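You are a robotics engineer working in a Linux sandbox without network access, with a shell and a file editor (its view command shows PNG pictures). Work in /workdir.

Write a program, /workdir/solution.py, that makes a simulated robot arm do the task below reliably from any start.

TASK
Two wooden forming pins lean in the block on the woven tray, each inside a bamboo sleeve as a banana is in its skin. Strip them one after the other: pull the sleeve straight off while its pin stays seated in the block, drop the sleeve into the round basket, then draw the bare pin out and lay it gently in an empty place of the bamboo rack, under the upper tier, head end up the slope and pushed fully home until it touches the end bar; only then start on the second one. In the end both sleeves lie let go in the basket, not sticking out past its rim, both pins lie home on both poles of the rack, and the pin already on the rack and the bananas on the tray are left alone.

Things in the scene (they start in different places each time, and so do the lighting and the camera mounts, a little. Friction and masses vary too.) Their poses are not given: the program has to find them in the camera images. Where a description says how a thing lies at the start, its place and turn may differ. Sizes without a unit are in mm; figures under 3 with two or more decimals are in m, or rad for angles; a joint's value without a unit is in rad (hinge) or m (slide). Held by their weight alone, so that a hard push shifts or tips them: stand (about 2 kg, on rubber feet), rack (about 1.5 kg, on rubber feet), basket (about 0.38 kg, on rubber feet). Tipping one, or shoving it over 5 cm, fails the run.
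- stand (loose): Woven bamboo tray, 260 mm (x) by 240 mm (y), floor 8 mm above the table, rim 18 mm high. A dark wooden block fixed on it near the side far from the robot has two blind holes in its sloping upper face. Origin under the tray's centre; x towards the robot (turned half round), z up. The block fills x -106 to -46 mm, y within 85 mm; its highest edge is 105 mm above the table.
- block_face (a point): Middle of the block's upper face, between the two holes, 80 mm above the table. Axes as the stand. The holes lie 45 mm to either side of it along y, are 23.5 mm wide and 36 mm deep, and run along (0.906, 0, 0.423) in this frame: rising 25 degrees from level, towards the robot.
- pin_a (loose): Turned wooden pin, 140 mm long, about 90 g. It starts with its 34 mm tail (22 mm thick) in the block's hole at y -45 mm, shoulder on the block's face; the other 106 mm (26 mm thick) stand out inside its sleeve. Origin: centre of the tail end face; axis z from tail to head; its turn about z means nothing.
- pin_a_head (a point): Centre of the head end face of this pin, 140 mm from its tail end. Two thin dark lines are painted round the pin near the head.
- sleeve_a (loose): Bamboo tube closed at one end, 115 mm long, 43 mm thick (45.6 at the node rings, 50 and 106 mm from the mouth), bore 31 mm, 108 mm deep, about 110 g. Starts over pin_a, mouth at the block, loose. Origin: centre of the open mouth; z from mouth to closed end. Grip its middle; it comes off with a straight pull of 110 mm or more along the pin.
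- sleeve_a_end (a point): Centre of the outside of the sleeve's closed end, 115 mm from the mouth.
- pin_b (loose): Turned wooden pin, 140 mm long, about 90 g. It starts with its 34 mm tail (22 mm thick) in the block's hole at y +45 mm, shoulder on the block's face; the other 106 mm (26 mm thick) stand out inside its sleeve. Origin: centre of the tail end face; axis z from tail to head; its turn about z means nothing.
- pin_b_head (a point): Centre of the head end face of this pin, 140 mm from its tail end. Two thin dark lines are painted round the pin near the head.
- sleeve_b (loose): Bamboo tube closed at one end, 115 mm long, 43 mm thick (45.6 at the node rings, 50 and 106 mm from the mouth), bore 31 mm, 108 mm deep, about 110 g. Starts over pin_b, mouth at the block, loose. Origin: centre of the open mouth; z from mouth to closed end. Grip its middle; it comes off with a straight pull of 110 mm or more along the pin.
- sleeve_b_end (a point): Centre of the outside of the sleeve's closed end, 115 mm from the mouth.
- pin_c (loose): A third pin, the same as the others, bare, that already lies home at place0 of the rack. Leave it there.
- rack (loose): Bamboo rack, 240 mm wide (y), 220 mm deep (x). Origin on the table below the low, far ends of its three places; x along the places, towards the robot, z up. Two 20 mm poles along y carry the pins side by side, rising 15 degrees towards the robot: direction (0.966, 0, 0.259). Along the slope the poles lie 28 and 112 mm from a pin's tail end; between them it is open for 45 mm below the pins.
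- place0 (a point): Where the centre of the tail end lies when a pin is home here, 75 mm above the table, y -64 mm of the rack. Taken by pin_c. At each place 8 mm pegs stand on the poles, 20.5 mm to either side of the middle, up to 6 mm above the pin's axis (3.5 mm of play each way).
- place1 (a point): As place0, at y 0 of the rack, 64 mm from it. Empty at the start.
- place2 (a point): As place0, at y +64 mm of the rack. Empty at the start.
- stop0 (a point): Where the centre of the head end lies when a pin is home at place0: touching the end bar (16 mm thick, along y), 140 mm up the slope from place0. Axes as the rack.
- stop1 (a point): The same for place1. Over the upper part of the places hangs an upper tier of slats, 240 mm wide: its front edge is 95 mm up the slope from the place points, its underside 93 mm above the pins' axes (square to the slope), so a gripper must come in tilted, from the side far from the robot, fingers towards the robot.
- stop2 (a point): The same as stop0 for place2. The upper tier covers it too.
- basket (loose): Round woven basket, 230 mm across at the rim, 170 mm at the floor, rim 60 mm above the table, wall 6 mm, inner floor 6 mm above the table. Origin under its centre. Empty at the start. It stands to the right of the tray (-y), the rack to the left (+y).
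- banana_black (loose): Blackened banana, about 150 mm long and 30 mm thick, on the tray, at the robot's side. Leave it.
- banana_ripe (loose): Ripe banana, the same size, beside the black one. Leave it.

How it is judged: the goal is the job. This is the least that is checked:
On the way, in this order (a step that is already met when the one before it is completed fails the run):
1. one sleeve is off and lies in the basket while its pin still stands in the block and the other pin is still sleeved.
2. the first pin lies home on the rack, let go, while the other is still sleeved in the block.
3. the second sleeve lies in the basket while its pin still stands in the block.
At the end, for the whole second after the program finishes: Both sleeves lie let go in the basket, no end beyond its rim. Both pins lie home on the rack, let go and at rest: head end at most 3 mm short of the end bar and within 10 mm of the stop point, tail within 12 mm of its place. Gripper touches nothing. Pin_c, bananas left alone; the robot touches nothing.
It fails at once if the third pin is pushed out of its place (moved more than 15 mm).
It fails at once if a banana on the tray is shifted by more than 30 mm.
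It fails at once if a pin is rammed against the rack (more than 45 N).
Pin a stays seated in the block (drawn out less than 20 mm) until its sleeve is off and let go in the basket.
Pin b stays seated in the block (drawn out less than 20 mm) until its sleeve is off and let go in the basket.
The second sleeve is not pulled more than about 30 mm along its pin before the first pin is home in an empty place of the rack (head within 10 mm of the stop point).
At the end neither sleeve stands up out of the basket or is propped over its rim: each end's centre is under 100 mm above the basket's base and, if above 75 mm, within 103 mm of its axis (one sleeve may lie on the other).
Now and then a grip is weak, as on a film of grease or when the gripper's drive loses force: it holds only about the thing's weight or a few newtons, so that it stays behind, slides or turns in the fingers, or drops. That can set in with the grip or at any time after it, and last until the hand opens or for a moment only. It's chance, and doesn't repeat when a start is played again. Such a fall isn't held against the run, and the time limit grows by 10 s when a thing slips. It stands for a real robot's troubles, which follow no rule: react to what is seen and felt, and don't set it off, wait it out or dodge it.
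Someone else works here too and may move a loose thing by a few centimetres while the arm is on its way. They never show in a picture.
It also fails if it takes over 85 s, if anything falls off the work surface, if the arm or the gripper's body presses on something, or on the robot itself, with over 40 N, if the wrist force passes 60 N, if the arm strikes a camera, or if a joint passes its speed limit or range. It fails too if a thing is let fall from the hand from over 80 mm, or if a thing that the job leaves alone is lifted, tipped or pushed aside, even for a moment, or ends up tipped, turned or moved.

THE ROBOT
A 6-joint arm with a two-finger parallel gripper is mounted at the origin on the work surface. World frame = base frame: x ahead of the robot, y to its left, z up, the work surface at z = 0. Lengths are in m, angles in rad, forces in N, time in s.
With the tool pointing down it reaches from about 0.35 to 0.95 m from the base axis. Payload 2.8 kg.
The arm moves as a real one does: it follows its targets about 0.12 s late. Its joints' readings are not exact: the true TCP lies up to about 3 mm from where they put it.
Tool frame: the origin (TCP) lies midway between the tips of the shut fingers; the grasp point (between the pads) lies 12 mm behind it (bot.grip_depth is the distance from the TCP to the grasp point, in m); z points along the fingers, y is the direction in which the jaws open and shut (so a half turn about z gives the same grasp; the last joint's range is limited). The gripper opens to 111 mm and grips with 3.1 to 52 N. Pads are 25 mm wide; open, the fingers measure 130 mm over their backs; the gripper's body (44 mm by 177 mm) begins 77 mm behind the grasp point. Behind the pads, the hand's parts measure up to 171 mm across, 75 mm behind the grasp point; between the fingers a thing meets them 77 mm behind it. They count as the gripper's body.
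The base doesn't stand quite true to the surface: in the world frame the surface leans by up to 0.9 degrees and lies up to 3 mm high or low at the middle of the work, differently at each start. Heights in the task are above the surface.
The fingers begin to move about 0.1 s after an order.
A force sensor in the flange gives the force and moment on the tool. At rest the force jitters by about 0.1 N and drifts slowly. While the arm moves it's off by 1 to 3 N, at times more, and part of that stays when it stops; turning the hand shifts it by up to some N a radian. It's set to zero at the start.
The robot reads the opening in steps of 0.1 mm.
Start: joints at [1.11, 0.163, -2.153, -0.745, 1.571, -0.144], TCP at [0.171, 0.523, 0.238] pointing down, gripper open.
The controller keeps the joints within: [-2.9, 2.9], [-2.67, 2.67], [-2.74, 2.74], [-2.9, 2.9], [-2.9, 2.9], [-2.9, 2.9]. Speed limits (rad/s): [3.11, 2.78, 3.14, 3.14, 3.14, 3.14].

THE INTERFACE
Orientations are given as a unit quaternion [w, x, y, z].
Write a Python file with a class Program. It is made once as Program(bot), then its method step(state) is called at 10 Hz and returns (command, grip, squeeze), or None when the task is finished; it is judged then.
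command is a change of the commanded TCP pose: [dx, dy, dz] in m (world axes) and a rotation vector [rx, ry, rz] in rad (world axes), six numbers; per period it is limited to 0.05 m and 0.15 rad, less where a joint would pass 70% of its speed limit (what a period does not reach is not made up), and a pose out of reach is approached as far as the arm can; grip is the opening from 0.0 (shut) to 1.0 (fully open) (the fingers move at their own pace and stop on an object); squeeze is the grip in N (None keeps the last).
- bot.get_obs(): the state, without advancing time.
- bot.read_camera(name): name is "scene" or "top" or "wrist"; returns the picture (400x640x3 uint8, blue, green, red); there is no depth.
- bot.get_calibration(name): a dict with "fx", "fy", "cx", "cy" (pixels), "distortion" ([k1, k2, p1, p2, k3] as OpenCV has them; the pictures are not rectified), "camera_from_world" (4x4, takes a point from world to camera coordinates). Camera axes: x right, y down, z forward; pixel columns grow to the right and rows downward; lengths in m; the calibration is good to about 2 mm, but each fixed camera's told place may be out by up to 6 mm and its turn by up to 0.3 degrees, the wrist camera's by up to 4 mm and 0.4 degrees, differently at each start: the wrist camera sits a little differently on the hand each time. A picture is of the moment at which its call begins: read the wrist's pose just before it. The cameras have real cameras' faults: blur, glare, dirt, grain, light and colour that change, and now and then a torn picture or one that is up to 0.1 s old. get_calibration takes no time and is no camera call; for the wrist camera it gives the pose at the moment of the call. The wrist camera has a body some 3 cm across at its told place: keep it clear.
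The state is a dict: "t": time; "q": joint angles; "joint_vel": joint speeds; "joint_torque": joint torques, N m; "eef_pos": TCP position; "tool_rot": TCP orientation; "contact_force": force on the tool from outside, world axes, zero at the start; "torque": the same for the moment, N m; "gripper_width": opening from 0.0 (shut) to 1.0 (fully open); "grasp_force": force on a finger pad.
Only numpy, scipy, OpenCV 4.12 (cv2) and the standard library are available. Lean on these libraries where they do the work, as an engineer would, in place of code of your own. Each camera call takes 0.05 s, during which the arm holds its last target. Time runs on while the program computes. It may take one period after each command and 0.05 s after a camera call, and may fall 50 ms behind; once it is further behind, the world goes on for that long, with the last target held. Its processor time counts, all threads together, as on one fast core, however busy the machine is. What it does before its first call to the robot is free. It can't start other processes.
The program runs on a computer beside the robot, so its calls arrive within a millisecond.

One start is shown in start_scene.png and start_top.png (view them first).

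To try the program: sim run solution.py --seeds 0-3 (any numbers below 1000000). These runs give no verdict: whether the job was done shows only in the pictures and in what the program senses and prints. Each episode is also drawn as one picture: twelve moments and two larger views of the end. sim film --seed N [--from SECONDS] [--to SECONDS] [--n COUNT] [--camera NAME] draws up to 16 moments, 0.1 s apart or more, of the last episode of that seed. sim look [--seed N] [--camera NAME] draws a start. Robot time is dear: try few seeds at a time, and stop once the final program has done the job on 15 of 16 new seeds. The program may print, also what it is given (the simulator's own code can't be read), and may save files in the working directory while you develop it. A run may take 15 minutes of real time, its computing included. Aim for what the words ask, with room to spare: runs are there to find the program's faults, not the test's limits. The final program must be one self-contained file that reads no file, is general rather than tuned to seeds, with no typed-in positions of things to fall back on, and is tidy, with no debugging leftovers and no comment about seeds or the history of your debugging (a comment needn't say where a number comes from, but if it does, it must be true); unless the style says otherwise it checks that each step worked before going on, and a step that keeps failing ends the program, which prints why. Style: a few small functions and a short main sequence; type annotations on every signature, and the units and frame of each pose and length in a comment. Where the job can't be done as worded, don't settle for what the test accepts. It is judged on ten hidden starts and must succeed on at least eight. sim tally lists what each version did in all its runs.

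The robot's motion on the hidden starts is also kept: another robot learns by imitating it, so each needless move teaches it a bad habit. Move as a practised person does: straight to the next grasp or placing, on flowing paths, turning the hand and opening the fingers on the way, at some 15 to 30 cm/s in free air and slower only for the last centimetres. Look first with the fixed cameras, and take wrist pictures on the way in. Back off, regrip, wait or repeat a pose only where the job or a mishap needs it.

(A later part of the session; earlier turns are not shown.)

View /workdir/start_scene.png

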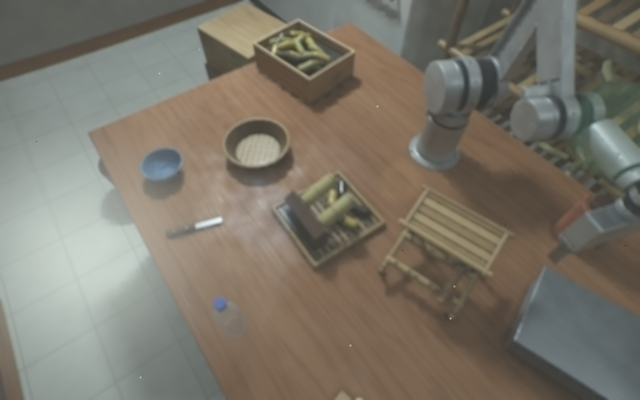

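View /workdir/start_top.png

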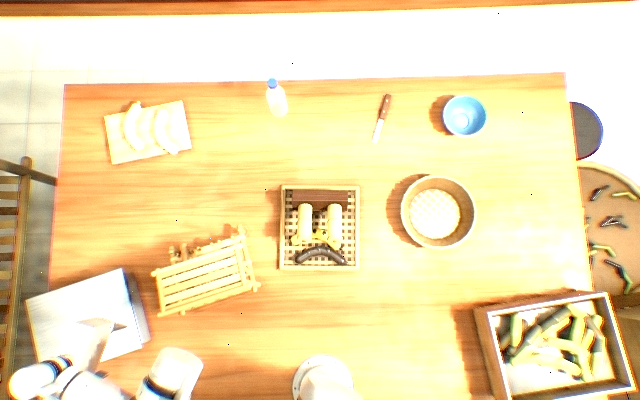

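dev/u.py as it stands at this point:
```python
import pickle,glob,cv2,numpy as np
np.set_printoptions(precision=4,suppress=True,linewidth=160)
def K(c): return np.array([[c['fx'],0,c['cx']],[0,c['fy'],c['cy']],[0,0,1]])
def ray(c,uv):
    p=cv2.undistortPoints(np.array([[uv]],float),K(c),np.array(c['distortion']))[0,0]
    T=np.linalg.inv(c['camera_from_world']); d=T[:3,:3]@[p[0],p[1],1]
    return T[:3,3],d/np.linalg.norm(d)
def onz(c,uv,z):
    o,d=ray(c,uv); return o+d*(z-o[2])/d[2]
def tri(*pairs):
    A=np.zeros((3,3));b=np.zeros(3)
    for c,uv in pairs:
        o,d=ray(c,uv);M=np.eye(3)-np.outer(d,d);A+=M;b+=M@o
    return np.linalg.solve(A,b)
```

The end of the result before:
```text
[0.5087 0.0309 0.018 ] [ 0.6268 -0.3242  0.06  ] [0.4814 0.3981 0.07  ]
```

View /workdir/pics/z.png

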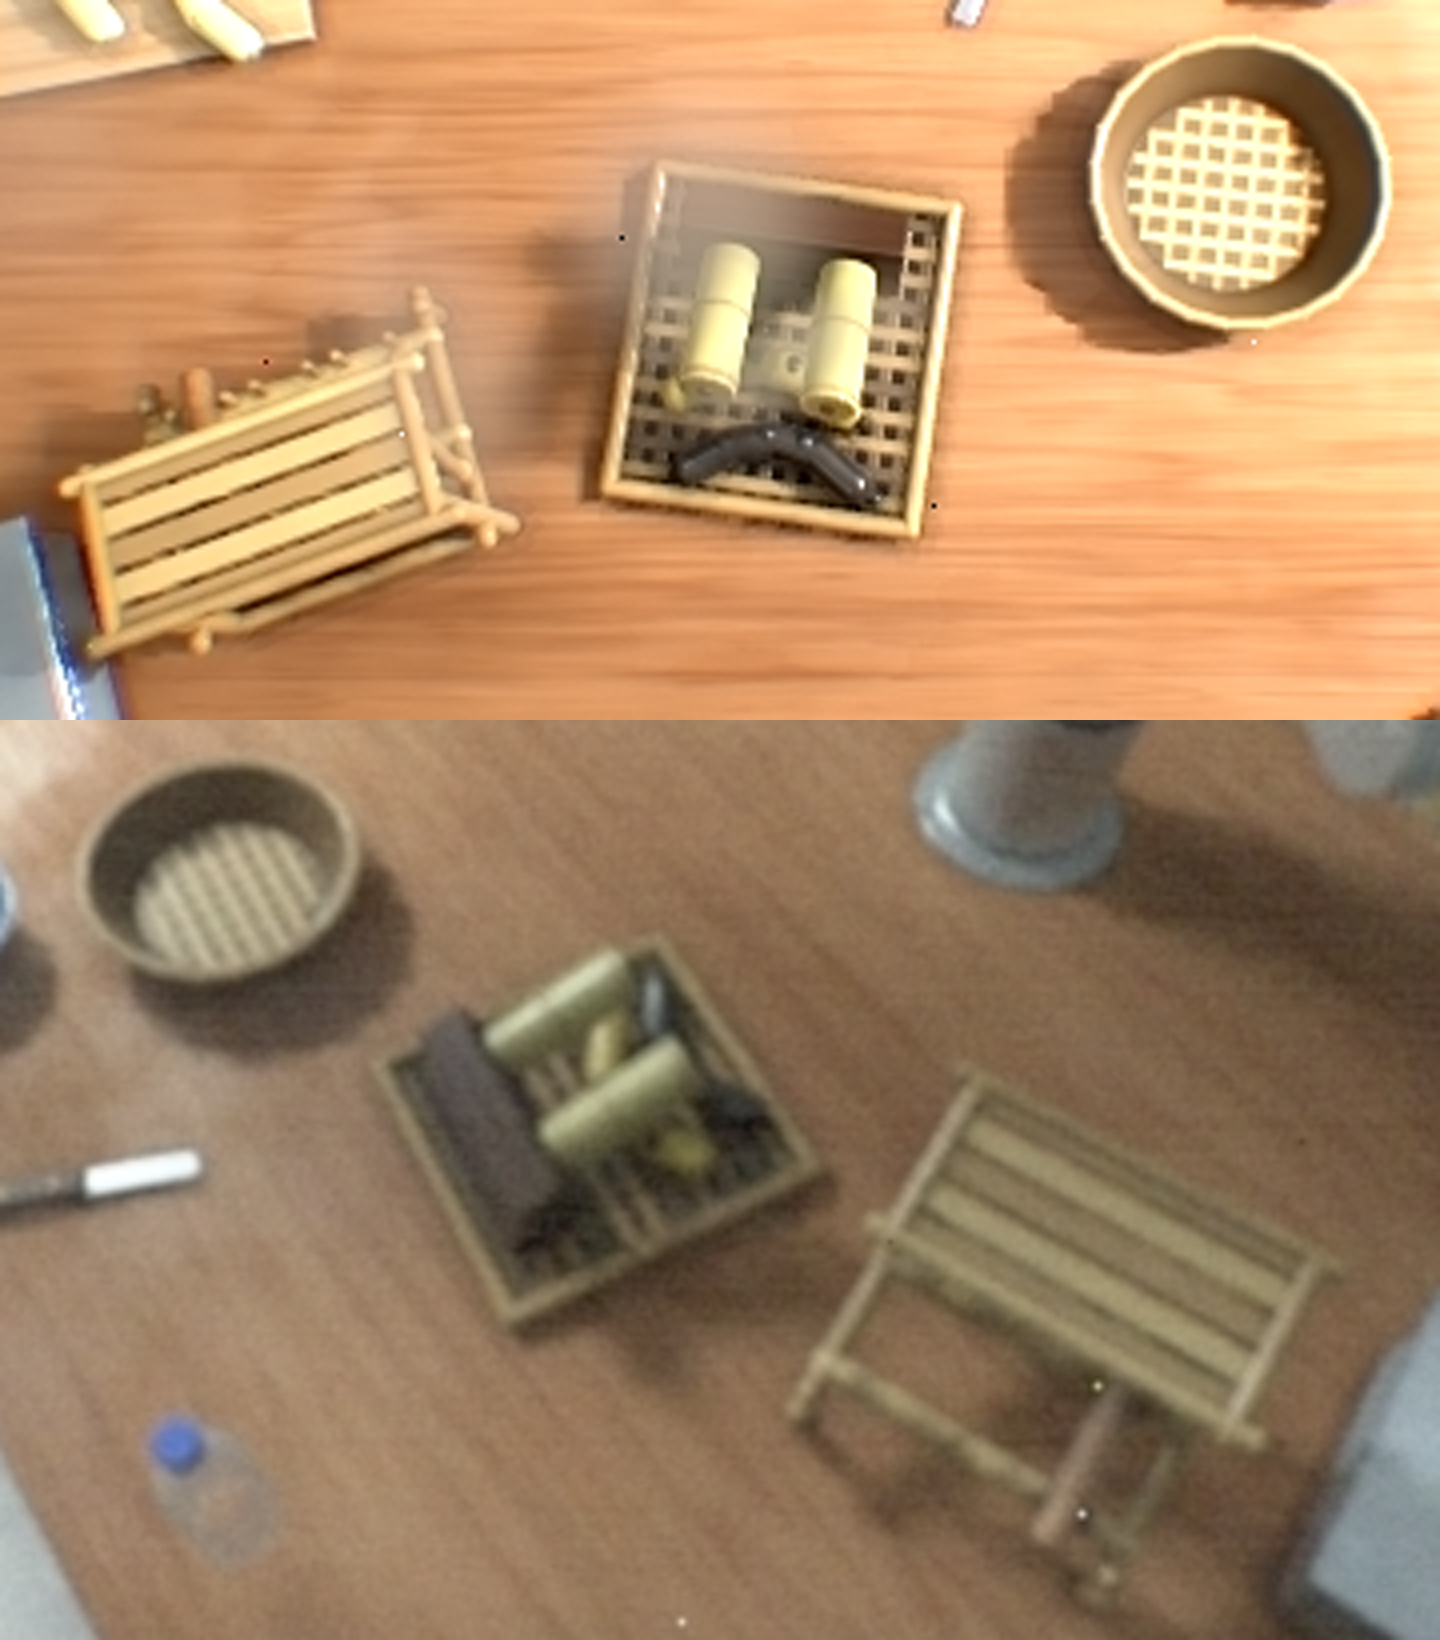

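```bash
cd /workdir; python3 -c "
import sys;sys.path.insert(0,'dev')
from u import *
d=pickle.load(open(glob.glob('data/start_0_*')[0],'rb'))
c=d['scene'][0]
print(onz(c,(385,280),.06),onz(c,(458,317),.06))
c=d['top'][0]
print([onz(c,(110+u/4,130+v/4),.018) for u,v in [(657,165),(960,203),(915,535),(605,492)]])
print([onz(c,(110+u/4,130+v/4),.2) for u,v in [(65,490),(425,352),(90,650),(475,505)]])
"
cat > dev/survey.py <<'E'
import numpy as np, cv2, pickle
from scipy.spatial.transform import Rotation as R
def tool(az,tilt):
    # az: azimuth of the outward direction, tilt: fingers towards robot
    return R.from_euler('z',az)*R.from_euler('y',np.radians(tilt))*R.from_euler('x',np.pi)
class Program:
    def __init__(s, bot):
        s.bot=bot; s.g=None; s.log=[]; s.pics=[]
    def step(s, st):
        s.st=st
        s.log.append(dict(st))
        if s.g is None:
            s.p=np.array(st['eef_pos']); s.r=R.from_quat(st['tool_rot'],scalar_first=True); s.g=s.run(); s.grip=1.
        s.log[-1]['cp']=s.p.copy(); s.log[-1]['cr']=s.r.as_quat()
        return next(s.g,None)
    def go(s,p,r,grip=None):
        if grip is not None: s.grip=grip
        p0,r0=s.p,s.r; p=np.array(p); rv=(r*r0.inv()).as_rotvec()
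        n=int(max(np.linalg.norm(p-p0)/.018,np.linalg.norm(rv)/.06,4))
        for i in range(1,n+6):
            u=min(i/n,1);u=u*u*(3-2*u)
            pn=p0+u*(p-p0); rn=R.from_rotvec(rv*u)*r0
            c=np.r_[pn-s.p,(rn*s.r.inv()).as_rotvec()]; s.p,s.r=pn,rn
            yield c,s.grip,None
        b=s.bot; s.pics.append((b.get_obs(),b.get_calibration('wrist'),b.read_camera('wrist')))
    def run(s):
        yield from s.go([.25,.52,.33],s.r)
        az=.36; o=np.array([.555,.395,.075]); a=np.array([np.cos(az),np.sin(az),0]); l=np.array([-a[1],a[0],0]); z=np.array([0,0,1.])
        yield from s.go(o-.07*a+.28*z,tool(az,0))
        yield from s.go(o+.02*a+.2*z,tool(az,15))
        yield from s.go(o+.04*a+.1*z+.12*l,tool(az+.6,30))
        yield from s.go(o+.04*a+.1*z,tool(az,30))
        yield from s.go(o+.05*a+.04*z,tool(az,45))
        yield from s.go(o-.02*a+.08*z,tool(az,30),.3)
        yield from s.go(o+.04*a+.1*z-.15*l,tool(az-.6,30),1.)
        o=np.array([.51,.03,.1]);az=-.12; a=np.array([np.cos(az),np.sin(az),0]); l=np.array([-a[1],a[0],0])
        yield from s.go(o+.1*a+.15*z+.13*l,tool(az+.7,30))
        yield from s.go(o+.0*a+.15*z,tool(az,0))
        yield from s.go(o+.06*a+.12*z,tool(az,25),.6)
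        yield from s.go(o+.08*a+.08*z,tool(az,45),0.)
        yield from s.go([.62,-.32,.2],tool(-.3,10),1.)
        pickle.dump((s.log,s.pics),open('/workdir/data/survey.pkl','wb'))
E
```

```text
[0.5019 0.295  0.06  ] [0.413  0.4839 0.06  ]
[array([0.659 , 0.1336, 0.018 ]), array([ 0.6255, -0.1118,  0.018 ]), array([ 0.3599, -0.0719,  0.018 ]), array([0.3954, 0.1725, 0.018 ])]
[array([0.3963, 0.5073, 0.2   ]), array([0.4877, 0.2686, 0.2   ]), array([0.2905, 0.4844, 0.2   ]), array([0.3835, 0.2319, 0.2   ])]
```

```bash
cd /workdir; sed -i 's/\[.555,.395,.075\]/[.49,.40,.075]/' dev/survey.py; time sim run dev/survey.py --seeds 0; ls pics; python3 -c "
import sys;sys.path.insert(0,'dev')
from u import *
log,pics=pickle.load(open('data/survey.pkl','rb'))
ims=[p[2] for p in pics][1:]
cv2.imwrite('pics/z.png',np.vstack([np.hstack(ims[i:i+3]) for i in range(0,12,3)]))
for l in log[::4]: print(round(l['t'],2),l['q'].round(2),(1000*(l['cp']-l['eef_pos'])).round(1),l['contact_force'].round(1),round(l['gripper_width'],2))
"
```

View /workdir/pics/z.png

```text
seed 0: ran (20.65 s)
  peaks (forces smoothed over 0.04 s; joint_speed as a share of its limit): {'wrist_N': 2.29, 'joint_speed': 0.65}
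seed 0 drawn, picture: /workdir/pics/film_13_0.png
1 run
film_13_0.png
look_1.png
look_2.png
m_scene.png
m_top.png
z.png
0.0 [ 1.11  0.16 -2.15 -0.74  1.57 -0.14] [0. 0. 0.] [0. 0. 0.] 1.0
0.4 [ 1.05  0.12 -2.06 -0.6   1.57 -0.2 ] [24.  -1.3 27.6] [-1.2 -0.1  0.1] 1.0
0.8 [ 0.99  0.09 -1.93 -0.44  1.57 -0.27] [ 1.3 -0.5  1.1] [-0.5  0.9 -0.5] 1.0
1.25 [ 0.98  0.09 -1.93 -0.44  1.57 -0.27] [ 2.3 -2.3  0.5] [-0.2  0.2 -0.6] 1.0
1.65 [ 0.91  0.06 -1.93 -0.43  1.57 -0.17] [ 15.4 -16.9  -2.3] [ 1.5  1.4 -0.5] 1.0
2.05 [ 0.74  0.03 -1.94 -0.4   1.57  0.02] [ 18.6 -17.5  -0.2] [ 4.9 -1.7  0. ] 1.0
2.45 [ 0.61  0.03 -1.91 -0.37  1.57  0.19] [ 9.  -6.3 -1.3] [ 5.3 -3.  -0.5] 1.0
2.85 [ 0.58  0.03 -1.9  -0.37  1.57  0.22] [ 0.  -0.1 -0.9] [ 5.2 -4.5 -0.3] 1.0
3.3 [ 0.58  0.06 -1.88 -0.35  1.57  0.22] [ 15.3   5.2 -18.8] [ 4.  -4.9 -0.3] 1.0
3.7 [ 0.54  0.37 -1.58 -0.14  1.61  0.18] [ 8.8  3.2 -6. ] [ 6.3 -4.3 -2.6] 1.0
4.1 [ 0.54  0.41 -1.53 -0.11  1.61  0.17] [ 0.1 -0.5  0.2] [ 5.  -4.2 -2.6] 1.0
4.55 [ 0.55  0.43 -1.49 -0.08  1.6   0.13] [ -7.1  16.9 -20.5] [ 5.6 -4.1 -2.2] 1.0
4.95 [ 0.67  0.64 -1.25  0.09  1.53 -0.05] [ -7.6  20.5 -19.8] [ 3.6 -2.7 -3.7] 1.0
5.35 [ 0.74  0.81 -1.06  0.22  1.47 -0.18] [-2.2  2.4 -0.2] [ 1.1 -1.2 -4.2] 1.0
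5.75 [ 0.75  0.81 -1.06  0.22  1.47 -0.18] [-0.6  0.1 -0.5] [ 1.6 -2.5 -4.4] 1.0
6.2 [ 0.71  0.79 -1.1   0.21  1.5  -0.11] [ 10.  -19.1   0.8] [ 1.9 -1.8 -4.2] 1.0
6.6 [ 0.58  0.72 -1.22  0.16  1.61  0.06] [  7.5 -16.6  -1. ] [ 3.3 -4.8 -4.5] 1.0
7.0 [ 0.52  0.69 -1.28  0.13  1.65  0.14] [ 0.3 -0.9 -0.9] [ 3.6 -4.1 -4.3] 1.0
7.45 [ 0.52  0.69 -1.28  0.12  1.65  0.14] [  1.4  -0.3 -10. ] [ 4.  -4.7 -4.7] 1.0
7.85 [ 0.51  0.96 -0.92  0.46  1.67  0.11] [0.5 0.6 1.7] [ 4.2 -4.9 -7.3] 1.0
8.25 [ 0.51  0.96 -0.9   0.49  1.68  0.11] [-0.8 -0.2 -2. ] [ 2.5 -5.5 -5.8] 1.0
8.7 [ 0.52  0.67 -1.39  0.1   1.67  0.14] [-20.   -3.7   7.4] [ 2.4 -5.9 -3.6] 0.72
9.1 [ 0.53  0.59 -1.52 -0.01  1.66  0.15] [-3.2  0.2 -0.2] [ 3.8 -4.7 -4.9] 0.31
9.55 [ 0.51  0.59 -1.52 -0.02  1.67  0.18] [ 14.7 -18.3   5.7] [ 3.2 -3.6 -4.9] 0.47
9.95 [ 0.34  0.59 -1.51 -0.02  1.75  0.31] [ 20.8 -19.    9.4] [ 4.5 -6.9 -5.2] 0.92
10.35 [ 0.24  0.59 -1.49 -0.02  1.8   0.41] [ 0.6 -1.3  0.1] [ 4.8 -9.5 -4.3] 1.0
10.75 [ 0.23  0.59 -1.48 -0.02  1.8   0.42] [-1.1 -1.2  0.1] [ 4.5 -8.3 -4. ] 1.0
11.2 [ 0.23  0.59 -1.43  0.04  1.75  0.31] [  0.8 -14.2   6.5] [ 4.  -6.6 -5.5] 1.0
11.6 [ 0.2   0.59 -1.32  0.18  1.57 -0.  ] [  1.9 -18.   10.8] [ 3.6 -5.5 -3.7] 1.0
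12.0 [ 0.18  0.58 -1.29  0.21  1.41 -0.29] [-0.4 -9.4 10. ] [ 3.7 -4.4 -5.1] 1.0
12.4 [ 0.18  0.56 -1.29  0.21  1.37 -0.35] [-3.2 -1.5  0.2] [ 2.3 -2.9 -4.5] 1.0
12.85 [ 0.18  0.55 -1.31  0.2   1.37 -0.35] [-4.8 -4.9  1.9] [ 3.4 -3.2 -4.1] 1.0
13.25 [ 0.11  0.39 -1.59 -0.05  1.43 -0.24] [-13.6 -13.4   1.3] [ 4.7 -3.8 -4. ] 1.0
13.65 [-0.    0.18 -1.98 -0.42  1.51 -0.09] [-12.9 -12.5  -0.1] [ 5.4 -6.2 -2.5] 1.0
14.05 [-0.09  0.06 -2.21 -0.69  1.56  0.01] [-2.9 -2.5 -0.4] [ 6.  -7.2 -0.4] 1.0
14.45 [-0.09  0.06 -2.23 -0.71  1.57  0.03] [-1.7 -0.7 -0.9] [ 6.4 -8.1 -0.2] 1.0
14.9 [-0.09  0.1  -2.14 -0.59  1.57  0.03] [12.3 -3.2 -8. ] [ 4.8 -8.2 -0.9] 0.83
15.3 [-0.1   0.35 -1.73 -0.1   1.58  0.02] [ 3.8 -2.   0. ] [ 6.1 -8.5 -3.8] 0.6
15.7 [-0.1   0.38 -1.67 -0.04  1.58  0.02] [-0.8 -1.2  2.4] [ 5.9 -7.6 -3.8] 0.6
16.15 [-0.1   0.46 -1.53  0.12  1.58  0.02] [  2.7  -1.8 -25. ] [ 5.1 -7.8 -4.3] 0.43
16.55 [-0.1   0.69 -1.23  0.44  1.58  0.01] [-1.5 -0.8  1.3] [ 4.2 -6.8 -5.1] 0.01
17.0 [-0.1   0.69 -1.22  0.44  1.58  0.01] [-1.4 -3.5 -0.5] [ 3.6 -7.4 -6.5] 0.0
17.4 [-0.16  0.65 -1.29  0.35  1.56 -0.01] [ -0.4 -22.    0.2] [ 3.1 -7.2 -6.1] 0.4
17.8 [-0.28  0.57 -1.42  0.13  1.51 -0.07] [  0.  -30.4  -0.2] [ 5.1 -8.  -4. ] 0.84
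18.2 [-0.43  0.54 -1.52 -0.13  1.5  -0.17] [ -0.  -27.9  -0.8] [  4.8 -10.1  -4.2] 1.0
18.6 [-0.54  0.54 -1.56 -0.32  1.51 -0.24] [ -0.9 -13.3  -8.1] [ 5.1 -9.1 -2.3] 1.0
19.0 [-0.57  0.56 -1.57 -0.38  1.52 -0.27] [-1.4 -0.7 -0.8] [  6.4 -10.3  -1.8] 1.0

real	0m59.132s
user	0m0.043s
sys	0m0.004s
```

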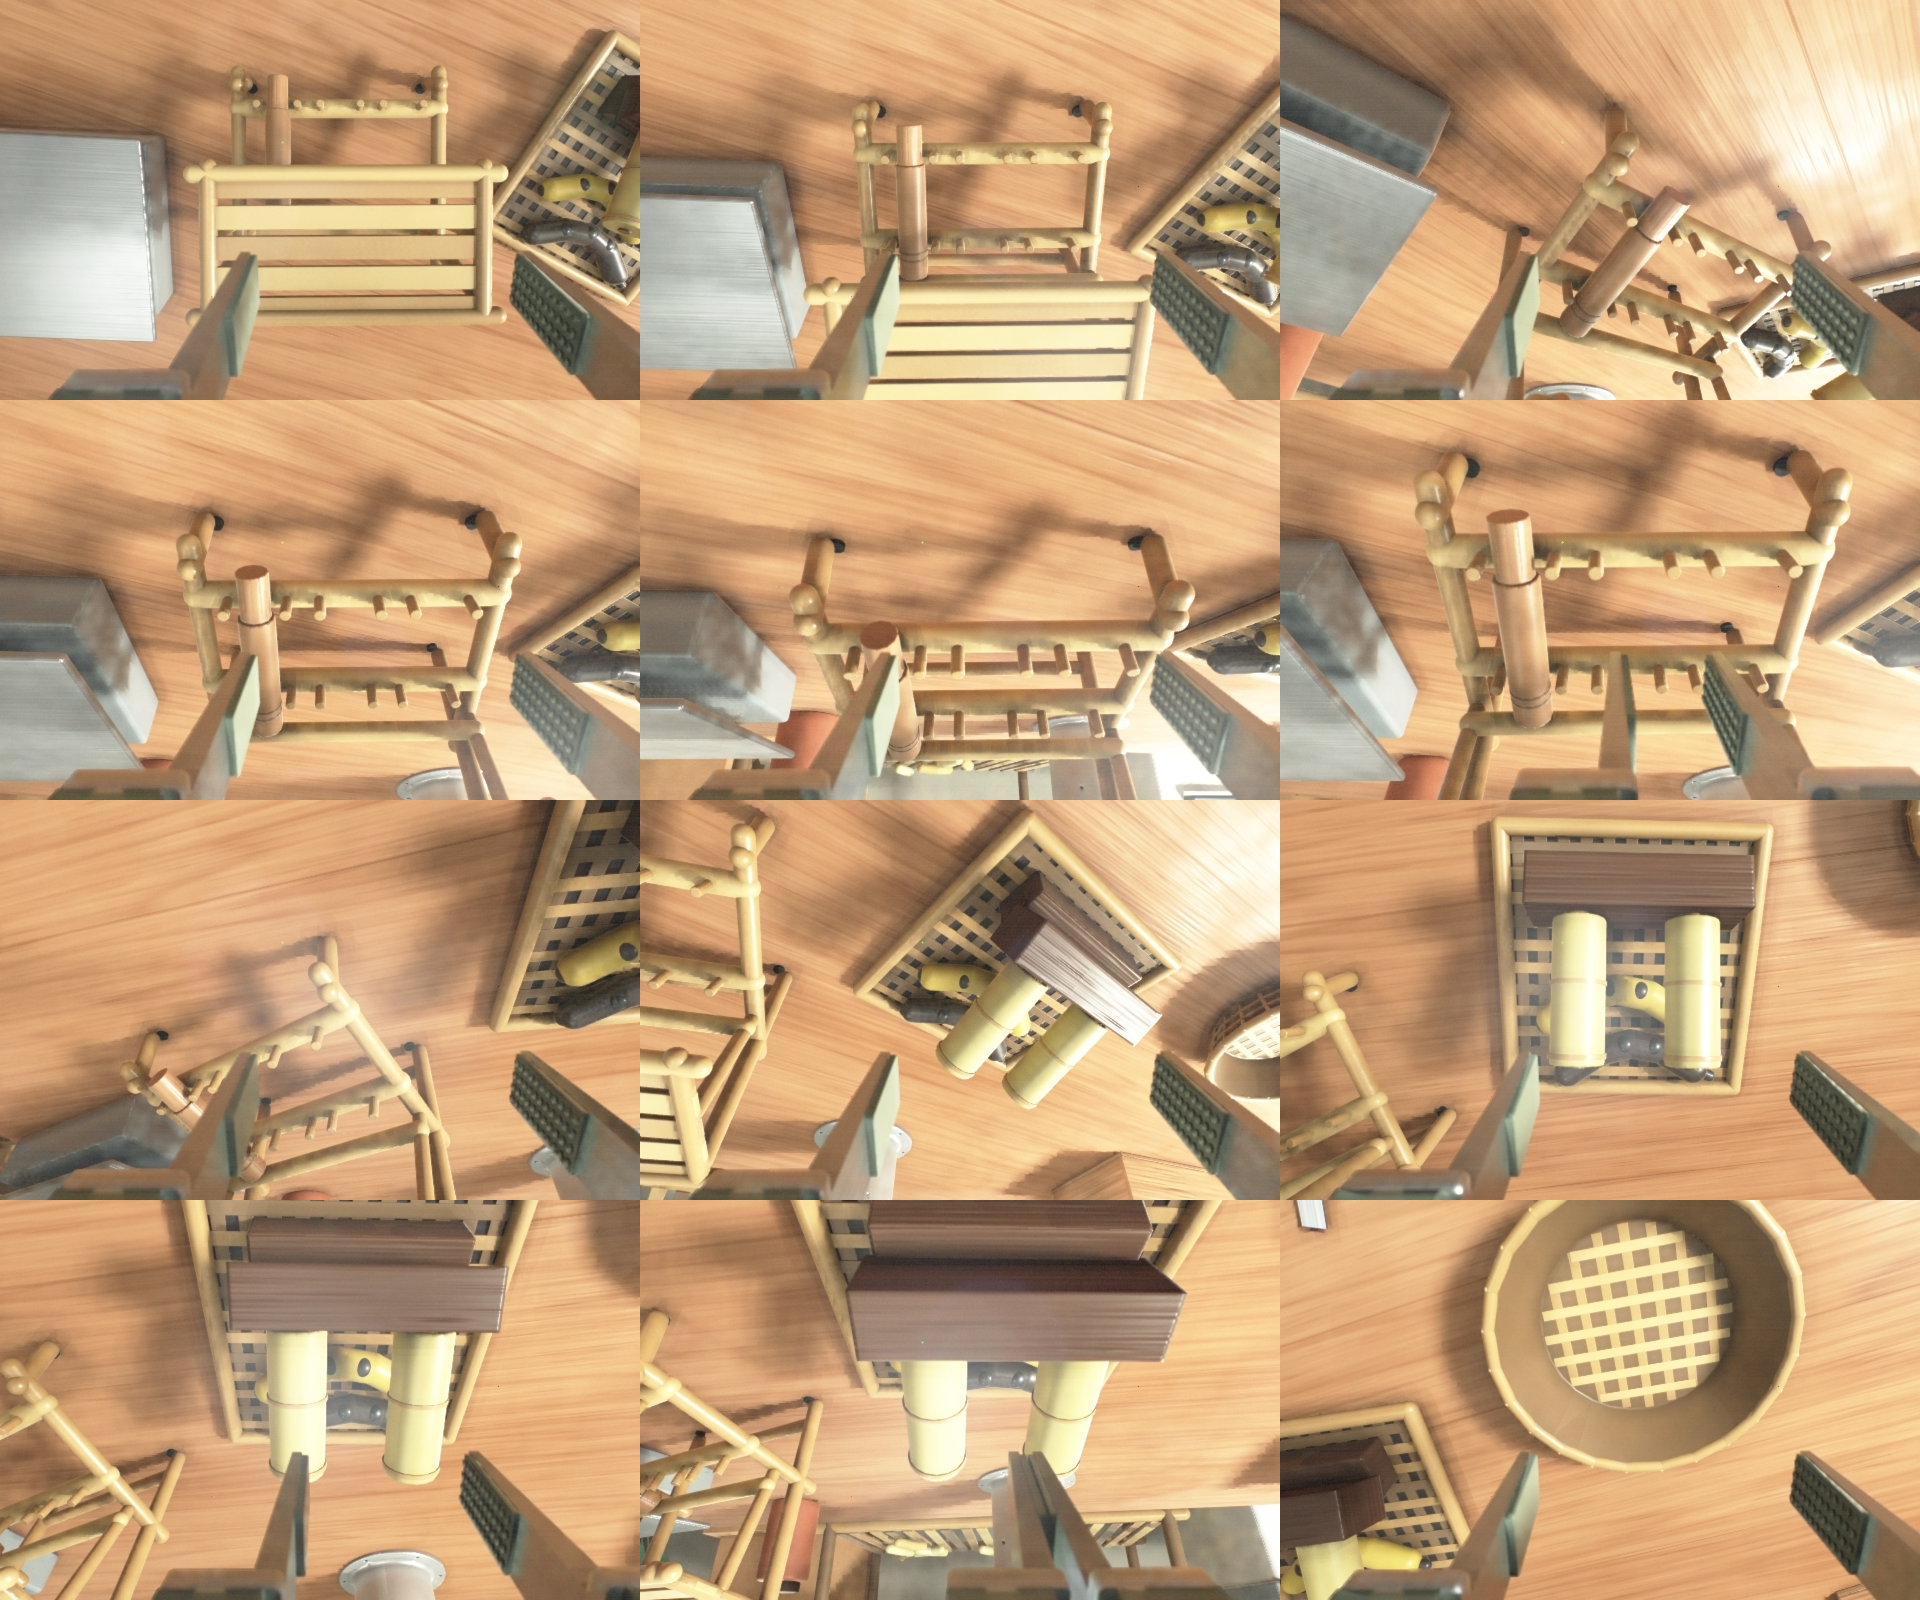

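View /workdir/pics/film_13_0.png

```bash
cd /workdir; python3 -c "
import sys;sys.path.insert(0,'dev')
from u import *
from scipy.spatial.transform import Rotation as R
log,pics=pickle.load(open('data/survey.pkl','rb'))
for l in log[60:112]: print(round(l['t'],2),(l['cp']*1000).round(1),(1000*(l['cp']-l['eef_pos'])).round(1),(R.from_quat(l['cr'])*R.from_quat(l['tool_rot'],scalar_first=True).inv()).as_rotvec(degrees=True).round(2),l['contact_force'].round(1),round(l['gripper_width'],2))
for s,c,i in pics:
    T=np.eye(4);T[:3,:3]=R.from_quat(s['tool_rot'],scalar_first=True).as_matrix();T[:3,3]=s['eef_pos']
    X=np.linalg.inv(c['camera_from_world']@T); print(X[:3,3],R.from_matrix(X[:3,:3]).as_rotvec(degrees=True))
for f in sorted(glob.glob('data/start_*')):
    d=pickle.load(open(f,'rb'));s=d['st'];c=d['wrist'][0]
    T=np.eye(4);T[:3,:3]=R.from_quat(s['tool_rot'],scalar_first=True).as_matrix();T[:3,3]=s['eef_pos']
    X=np.linalg.inv(c['camera_from_world']@T); print(f,X[:3,3],R.from_matrix(X[:3,:3]).as_rotvec(degrees=True),c['fx'],c['cx'])
ims=[pickle.load(open(f,'rb'))['wrist'][1][0] for f in sorted(glob.glob('data/start_*'))]
cv2.imwrite('pics/z.png',np.vstack([np.hstack(ims[i:i+3]) for i in range(0,12,3)]))
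"
```

View /workdir/pics/z.png

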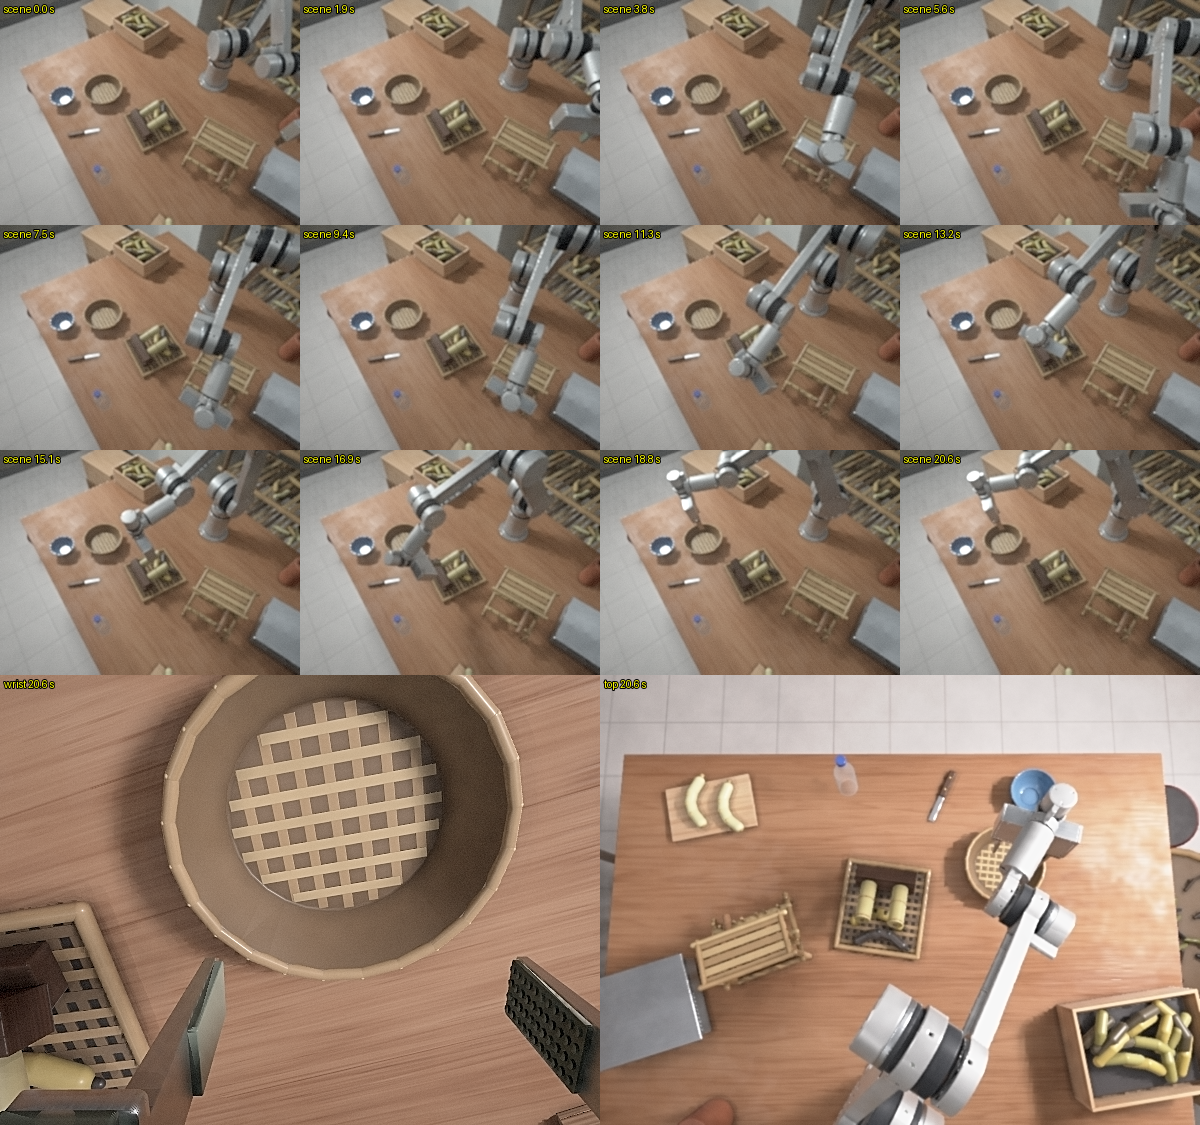

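```text
6.2 [500.  486.9 175. ] [ 10.  -19.1   0.8] [ 0.26 -0.23 -5.38] [ 1.9 -1.8 -4.2] 1.0
6.3 [506.3 470.2 175. ] [  9.8 -20.7  -0.1] [ 0.2  -0.14 -5.91] [ 1.  -2.6 -4.2] 1.0
6.4 [512.6 453.6 175. ] [  9.5 -20.9  -0.5] [ 0.18 -0.13 -6.01] [ 2.3 -2.6 -4.8] 1.0
6.5 [518.3 438.3 175. ] [  8.8 -19.5  -0.7] [ 0.18 -0.12 -5.67] [ 1.8 -3.7 -4.8] 1.0
6.6 [523.  425.8 175. ] [  7.5 -16.6  -1. ] [ 0.18 -0.11 -4.86] [ 3.3 -4.8 -4.5] 1.0
6.7 [526.3 417.2 175. ] [  5.6 -12.2  -1.2] [ 0.17 -0.09 -3.59] [ 5.4 -4.1 -4.1] 1.0
6.8 [527.4 414.1 175. ] [ 2.8 -6.2 -1.4] [ 0.1  -0.02 -1.79] [ 3.4 -4.6 -4.7] 1.0
6.9 [527.4 414.1 175. ] [ 0.7 -1.6 -1.3] [ 0.05  0.03 -0.47] [ 3.9 -4.8 -2.7] 1.0
7.0 [527.4 414.1 175. ] [ 0.3 -0.9 -0.9] [ 0.03  0.04 -0.16] [ 3.6 -4.1 -4.3] 1.0
7.1 [527.4 414.1 175. ] [ 0.4 -1.  -0.7] [ 0.01  0.05 -0.11] [ 3.6 -4.1 -4.2] 1.0
7.2 [527.4 414.1 175. ] [ 0.4 -1.1 -0.6] [ 0.    0.06 -0.1 ] [ 3.7 -3.9 -4.3] 1.0
7.3 [527.4 414.1 175. ] [ 0.4 -1.1 -0.5] [-0.    0.06 -0.09] [ 3.9 -4.2 -4.3] 1.0
7.45 [528.9 414.6 165.6] [  1.4  -0.3 -10. ] [-0.86  2.22 -0.01] [ 4.  -4.7 -4.7] 1.0
7.55 [532.1 415.9 145. ] [  2.4   0.1 -29.7] [-2.14  5.56  0.13] [ 3.4 -4.3 -3. ] 1.0
7.65 [535.3 417.1 124.4] [  0.7  -0.9 -36.6] [-2.59  6.6   0.12] [ 3.1 -5.5 -3.3] 1.0
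7.75 [536.8 417.6 115. ] [ -0.5  -0.8 -20.1] [-1.49  4.01  0.14] [ 3.4 -4.8 -5.4] 1.0
7.85 [536.8 417.6 115. ] [0.5 0.6 1.7] [-0.08  0.72  0.17] [ 4.2 -4.9 -7.3] 1.0
7.95 [536.8 417.6 115. ] [1.5 1.1 6. ] [ 0.24 -0.12  0.13] [ 2.1 -5.1 -6.1] 1.0
8.05 [536.8 417.6 115. ] [0.1 0.3 1.5] [0.05 0.1  0.1 ] [ 3.2 -4.4 -6.2] 1.0
8.15 [536.8 417.6 115. ] [-0.8 -0.2 -1.5] [-0.07  0.26  0.07] [ 2.6 -5.  -5.8] 1.0
8.25 [536.8 417.6 115. ] [-0.8 -0.2 -2. ] [-0.08  0.25  0.06] [ 2.5 -5.5 -5.8] 1.0
8.4 [526.6 413.8 121.2] [-9.9 -3.4  4.5] [ 0.71 -1.9   0.05] [ 3.  -4.6 -5.1] 1.0
8.5 [504.  405.3 135. ] [-23.8  -7.1  20.8] [ 1.92 -5.33  0.22] [ 4.8 -3.5 -7.5] 0.93
8.6 [481.5 396.8 148.8] [-28.7  -6.6  24.1] [ 2.3  -6.44  0.5 ] [ 4.7 -6.5 -7.7] 0.83
8.7 [471.3 393.  155. ] [-20.   -3.7   7.4] [ 1.09 -3.65  0.48] [ 2.4 -5.9 -3.6] 0.72
8.8 [471.3 393.  155. ] [ -9.5  -0.8 -10.5] [-0.35 -0.35  0.4 ] [ 3.4 -4.7 -3.3] 0.6
8.9 [471.3 393.  155. ] [ -7.4  -0.2 -12.1] [-0.56  0.37  0.38] [ 3.9 -5.3 -4.7] 0.49
9.0 [471.3 393.  155. ] [-5.5  0.1 -5.5] [-0.25  0.06  0.31] [ 3.8 -5.3 -3.6] 0.38
9.1 [471.3 393.  155. ] [-3.2  0.2 -0.2] [ 0.03 -0.31  0.19] [ 3.8 -4.7 -4.9] 0.31
9.2 [471.3 393.  155. ] [-2.3 -0.3  1. ] [ 0.09 -0.34  0.1 ] [ 4.4 -4.8 -3.8] 0.3
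9.35 [474.3 389.6 155.6] [ 1.3 -4.   1.9] [ 0.15 -0.31 -0.85] [ 4.8 -4.6 -3.9] 0.3
9.45 [482.6 380.6 157.1] [  9.  -12.    3.6] [ 0.33 -0.28 -2.93] [ 3.5 -3.9 -4. ] 0.37
9.55 [494.8 367.2 159.3] [ 14.7 -18.3   5.7] [ 0.3  -0.42 -4.42] [ 3.2 -3.6 -4.9] 0.47
9.65 [509.6 351.  162. ] [ 17.2 -20.3   6.9] [ 0.3  -0.49 -5.26] [ 4.5 -6.2 -4. ] 0.58
9.75 [525.8 333.3 165. ] [ 19.4 -21.1   7.9] [ 0.31 -0.59 -5.75] [ 4.1 -6.5 -4.5] 0.7
9.85 [541.9 315.7 168. ] [ 21.5 -20.5   9.5] [ 0.36 -0.84 -5.84] [ 4.3 -6.4 -4.2] 0.81
9.95 [556.7 299.5 170.7] [ 20.8 -19.    9.4] [ 0.34 -0.91 -5.48] [ 4.5 -6.9 -5.2] 0.92
10.05 [568.9 286.1 172.9] [ 18.1 -16.    8. ] [ 0.29 -0.87 -4.66] [ 5.  -6.2 -4.5] 0.99
10.15 [577.2 277.  174.4] [ 13.3 -11.5   5.9] [ 0.22 -0.7  -3.38] [ 5.4 -7.5 -4.8] 1.0
10.25 [580.3 273.7 175. ] [ 6.1 -5.5  2.6] [ 0.11 -0.45 -1.61] [ 4.4 -8.7 -4.2] 1.0
10.35 [580.3 273.7 175. ] [ 0.6 -1.3  0.1] [ 0.02 -0.24 -0.34] [ 4.8 -9.5 -4.3] 1.0
10.45 [580.3 273.7 175. ] [-0.6 -1.  -0.7] [-0.02 -0.17 -0.09] [ 4.6 -7.6 -4.8] 1.0
10.55 [580.3 273.7 175. ] [-1.  -1.2 -1. ] [-0.03 -0.13 -0.05] [ 4.7 -7.8 -4.3] 1.0
10.65 [580.3 273.7 175. ] [-1.2 -1.2 -0.5] [-0.03 -0.16 -0.05] [ 5.1 -8.4 -4.1] 1.0
10.75 [580.3 273.7 175. ] [-1.1 -1.2  0.1] [-0.02 -0.22 -0.05] [ 4.5 -8.3 -4. ] 1.0
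10.9 [581.  271.6 176.3] [-0.9 -3.5  1.2] [-0.03 -0.18  0.75] [ 4.9 -8.4 -4.4] 1.0
11.0 [583.1 265.6 179.8] [-1.5 -8.5  2.6] [-0.28  0.22  2.08] [ 5.4 -7.9 -5.2] 1.0
11.1 [586.3 256.6 185.1] [ -0.  -11.4   4.8] [-0.21  0.16  3.36] [ 4.6 -9.  -5.3] 1.0
11.2 [590.3 245.1 191.9] [  0.8 -14.2   6.5] [-0.2   0.18  4.44] [ 4.  -6.6 -5.5] 1.0
11.3 [595.  231.9 199.7] [  1.4 -16.3   7.9] [-0.18  0.21  5.24] [ 4.3 -7.3 -4.1] 1.0
11.4 [600.  217.7 208.2] [  1.7 -17.6   8.8] [-0.17  0.23  5.76] [ 5.  -7.1 -5.1] 1.0
11.5 [605.1 203.1 216.8] [  1.9 -18.2   9.5] [-0.15  0.23  5.99] [ 4.7 -6.1 -5.7] 1.0
[ 0.0818 -0.0231 -0.1617] [-13.2329 -13.2468  89.3198]
[ 0.0818 -0.0231 -0.1616] [-13.234  -13.2473  89.3198]
[ 0.0818 -0.0231 -0.1617] [-13.2327 -13.2463  89.32  ]
[ 0.0818 -0.0231 -0.1616] [-13.2348 -13.2476  89.3203]
[ 0.0818 -0.0231 -0.1616] [-13.2353 -13.2478  89.3196]
[ 0.0818 -0.0231 -0.1616] [-13.2353 -13.2486  89.3212]
[ 0.0818 -0.0231 -0.1617] [-13.2338 -13.2476  89.3198]
[ 0.0818 -0.0231 -0.1616] [-13.2334 -13.2475  89.3207]
[ 0.0818 -0.0231 -0.1616] [-13.2343 -13.2473  89.3202]
[ 0.0818 -0.0231 -0.1617] [-13.2335 -13.2468  89.3208]
[ 0.0818 -0.0231 -0.1616] [-13.2344 -13.2476  89.3201]
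[ 0.0818 -0.0231 -0.1616] [-13.2361 -13.2474  89.3193]
[ 0.0818 -0.0231 -0.1617] [-13.2346 -13.2474  89.32  ]
data/start_0_1028.pkl [ 0.0818 -0.0231 -0.1616] [-13.2346 -13.2484  89.3203] 407.2888888888889 325.42777777777775
data/start_10_4103.pkl [ 0.0818 -0.0231 -0.1617] [-13.2336 -13.2464  89.3204] 407.2888888888889 325.42777777777775
data/start_11_4208.pkl [ 0.0818 -0.0231 -0.1616] [-13.2348 -13.2478  89.3197] 407.2888888888889 325.42777777777775
data/start_1_1395.pkl [ 0.0818 -0.0231 -0.1616] [-13.2343 -13.2476  89.3195] 407.2888888888889 325.42777777777775
data/start_2_1397.pkl [ 0.0818 -0.0231 -0.1616] [-13.2346 -13.2468  89.3202] 407.2888888888889 325.42777777777775
data/start_3_1394.pkl [ 0.0818 -0.0231 -0.1616] [-13.2337 -13.2479  89.3198] 407.2888888888889 325.42777777777775
data/start_4_1400.pkl [ 0.0818 -0.0231 -0.1616] [-13.2339 -13.247   89.3201] 407.2888888888889 325.42777777777775
data/start_5_2419.pkl [ 0.0818 -0.0231 -0.1616] [-13.2351 -13.2485  89.3207] 407.2888888888889 325.42777777777775
data/start_6_2685.pkl [ 0.0818 -0.0231 -0.1616] [-13.234  -13.2484  89.3185] 407.2888888888889 325.42777777777775
data/start_7_2691.pkl [ 0.0819 -0.0231 -0.1616] [-13.2339 -13.2461  89.3193] 407.2888888888889 325.42777777777775
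data/start_8_2688.pkl [ 0.0818 -0.0231 -0.1616] [-13.2347 -13.248   89.3199] 407.2888888888889 325.42777777777775
data/start_9_3110.pkl [ 0.0818 -0.0231 -0.1616] [-13.2338 -13.2484  89.32  ] 407.2888888888889 325.42777777777775
```

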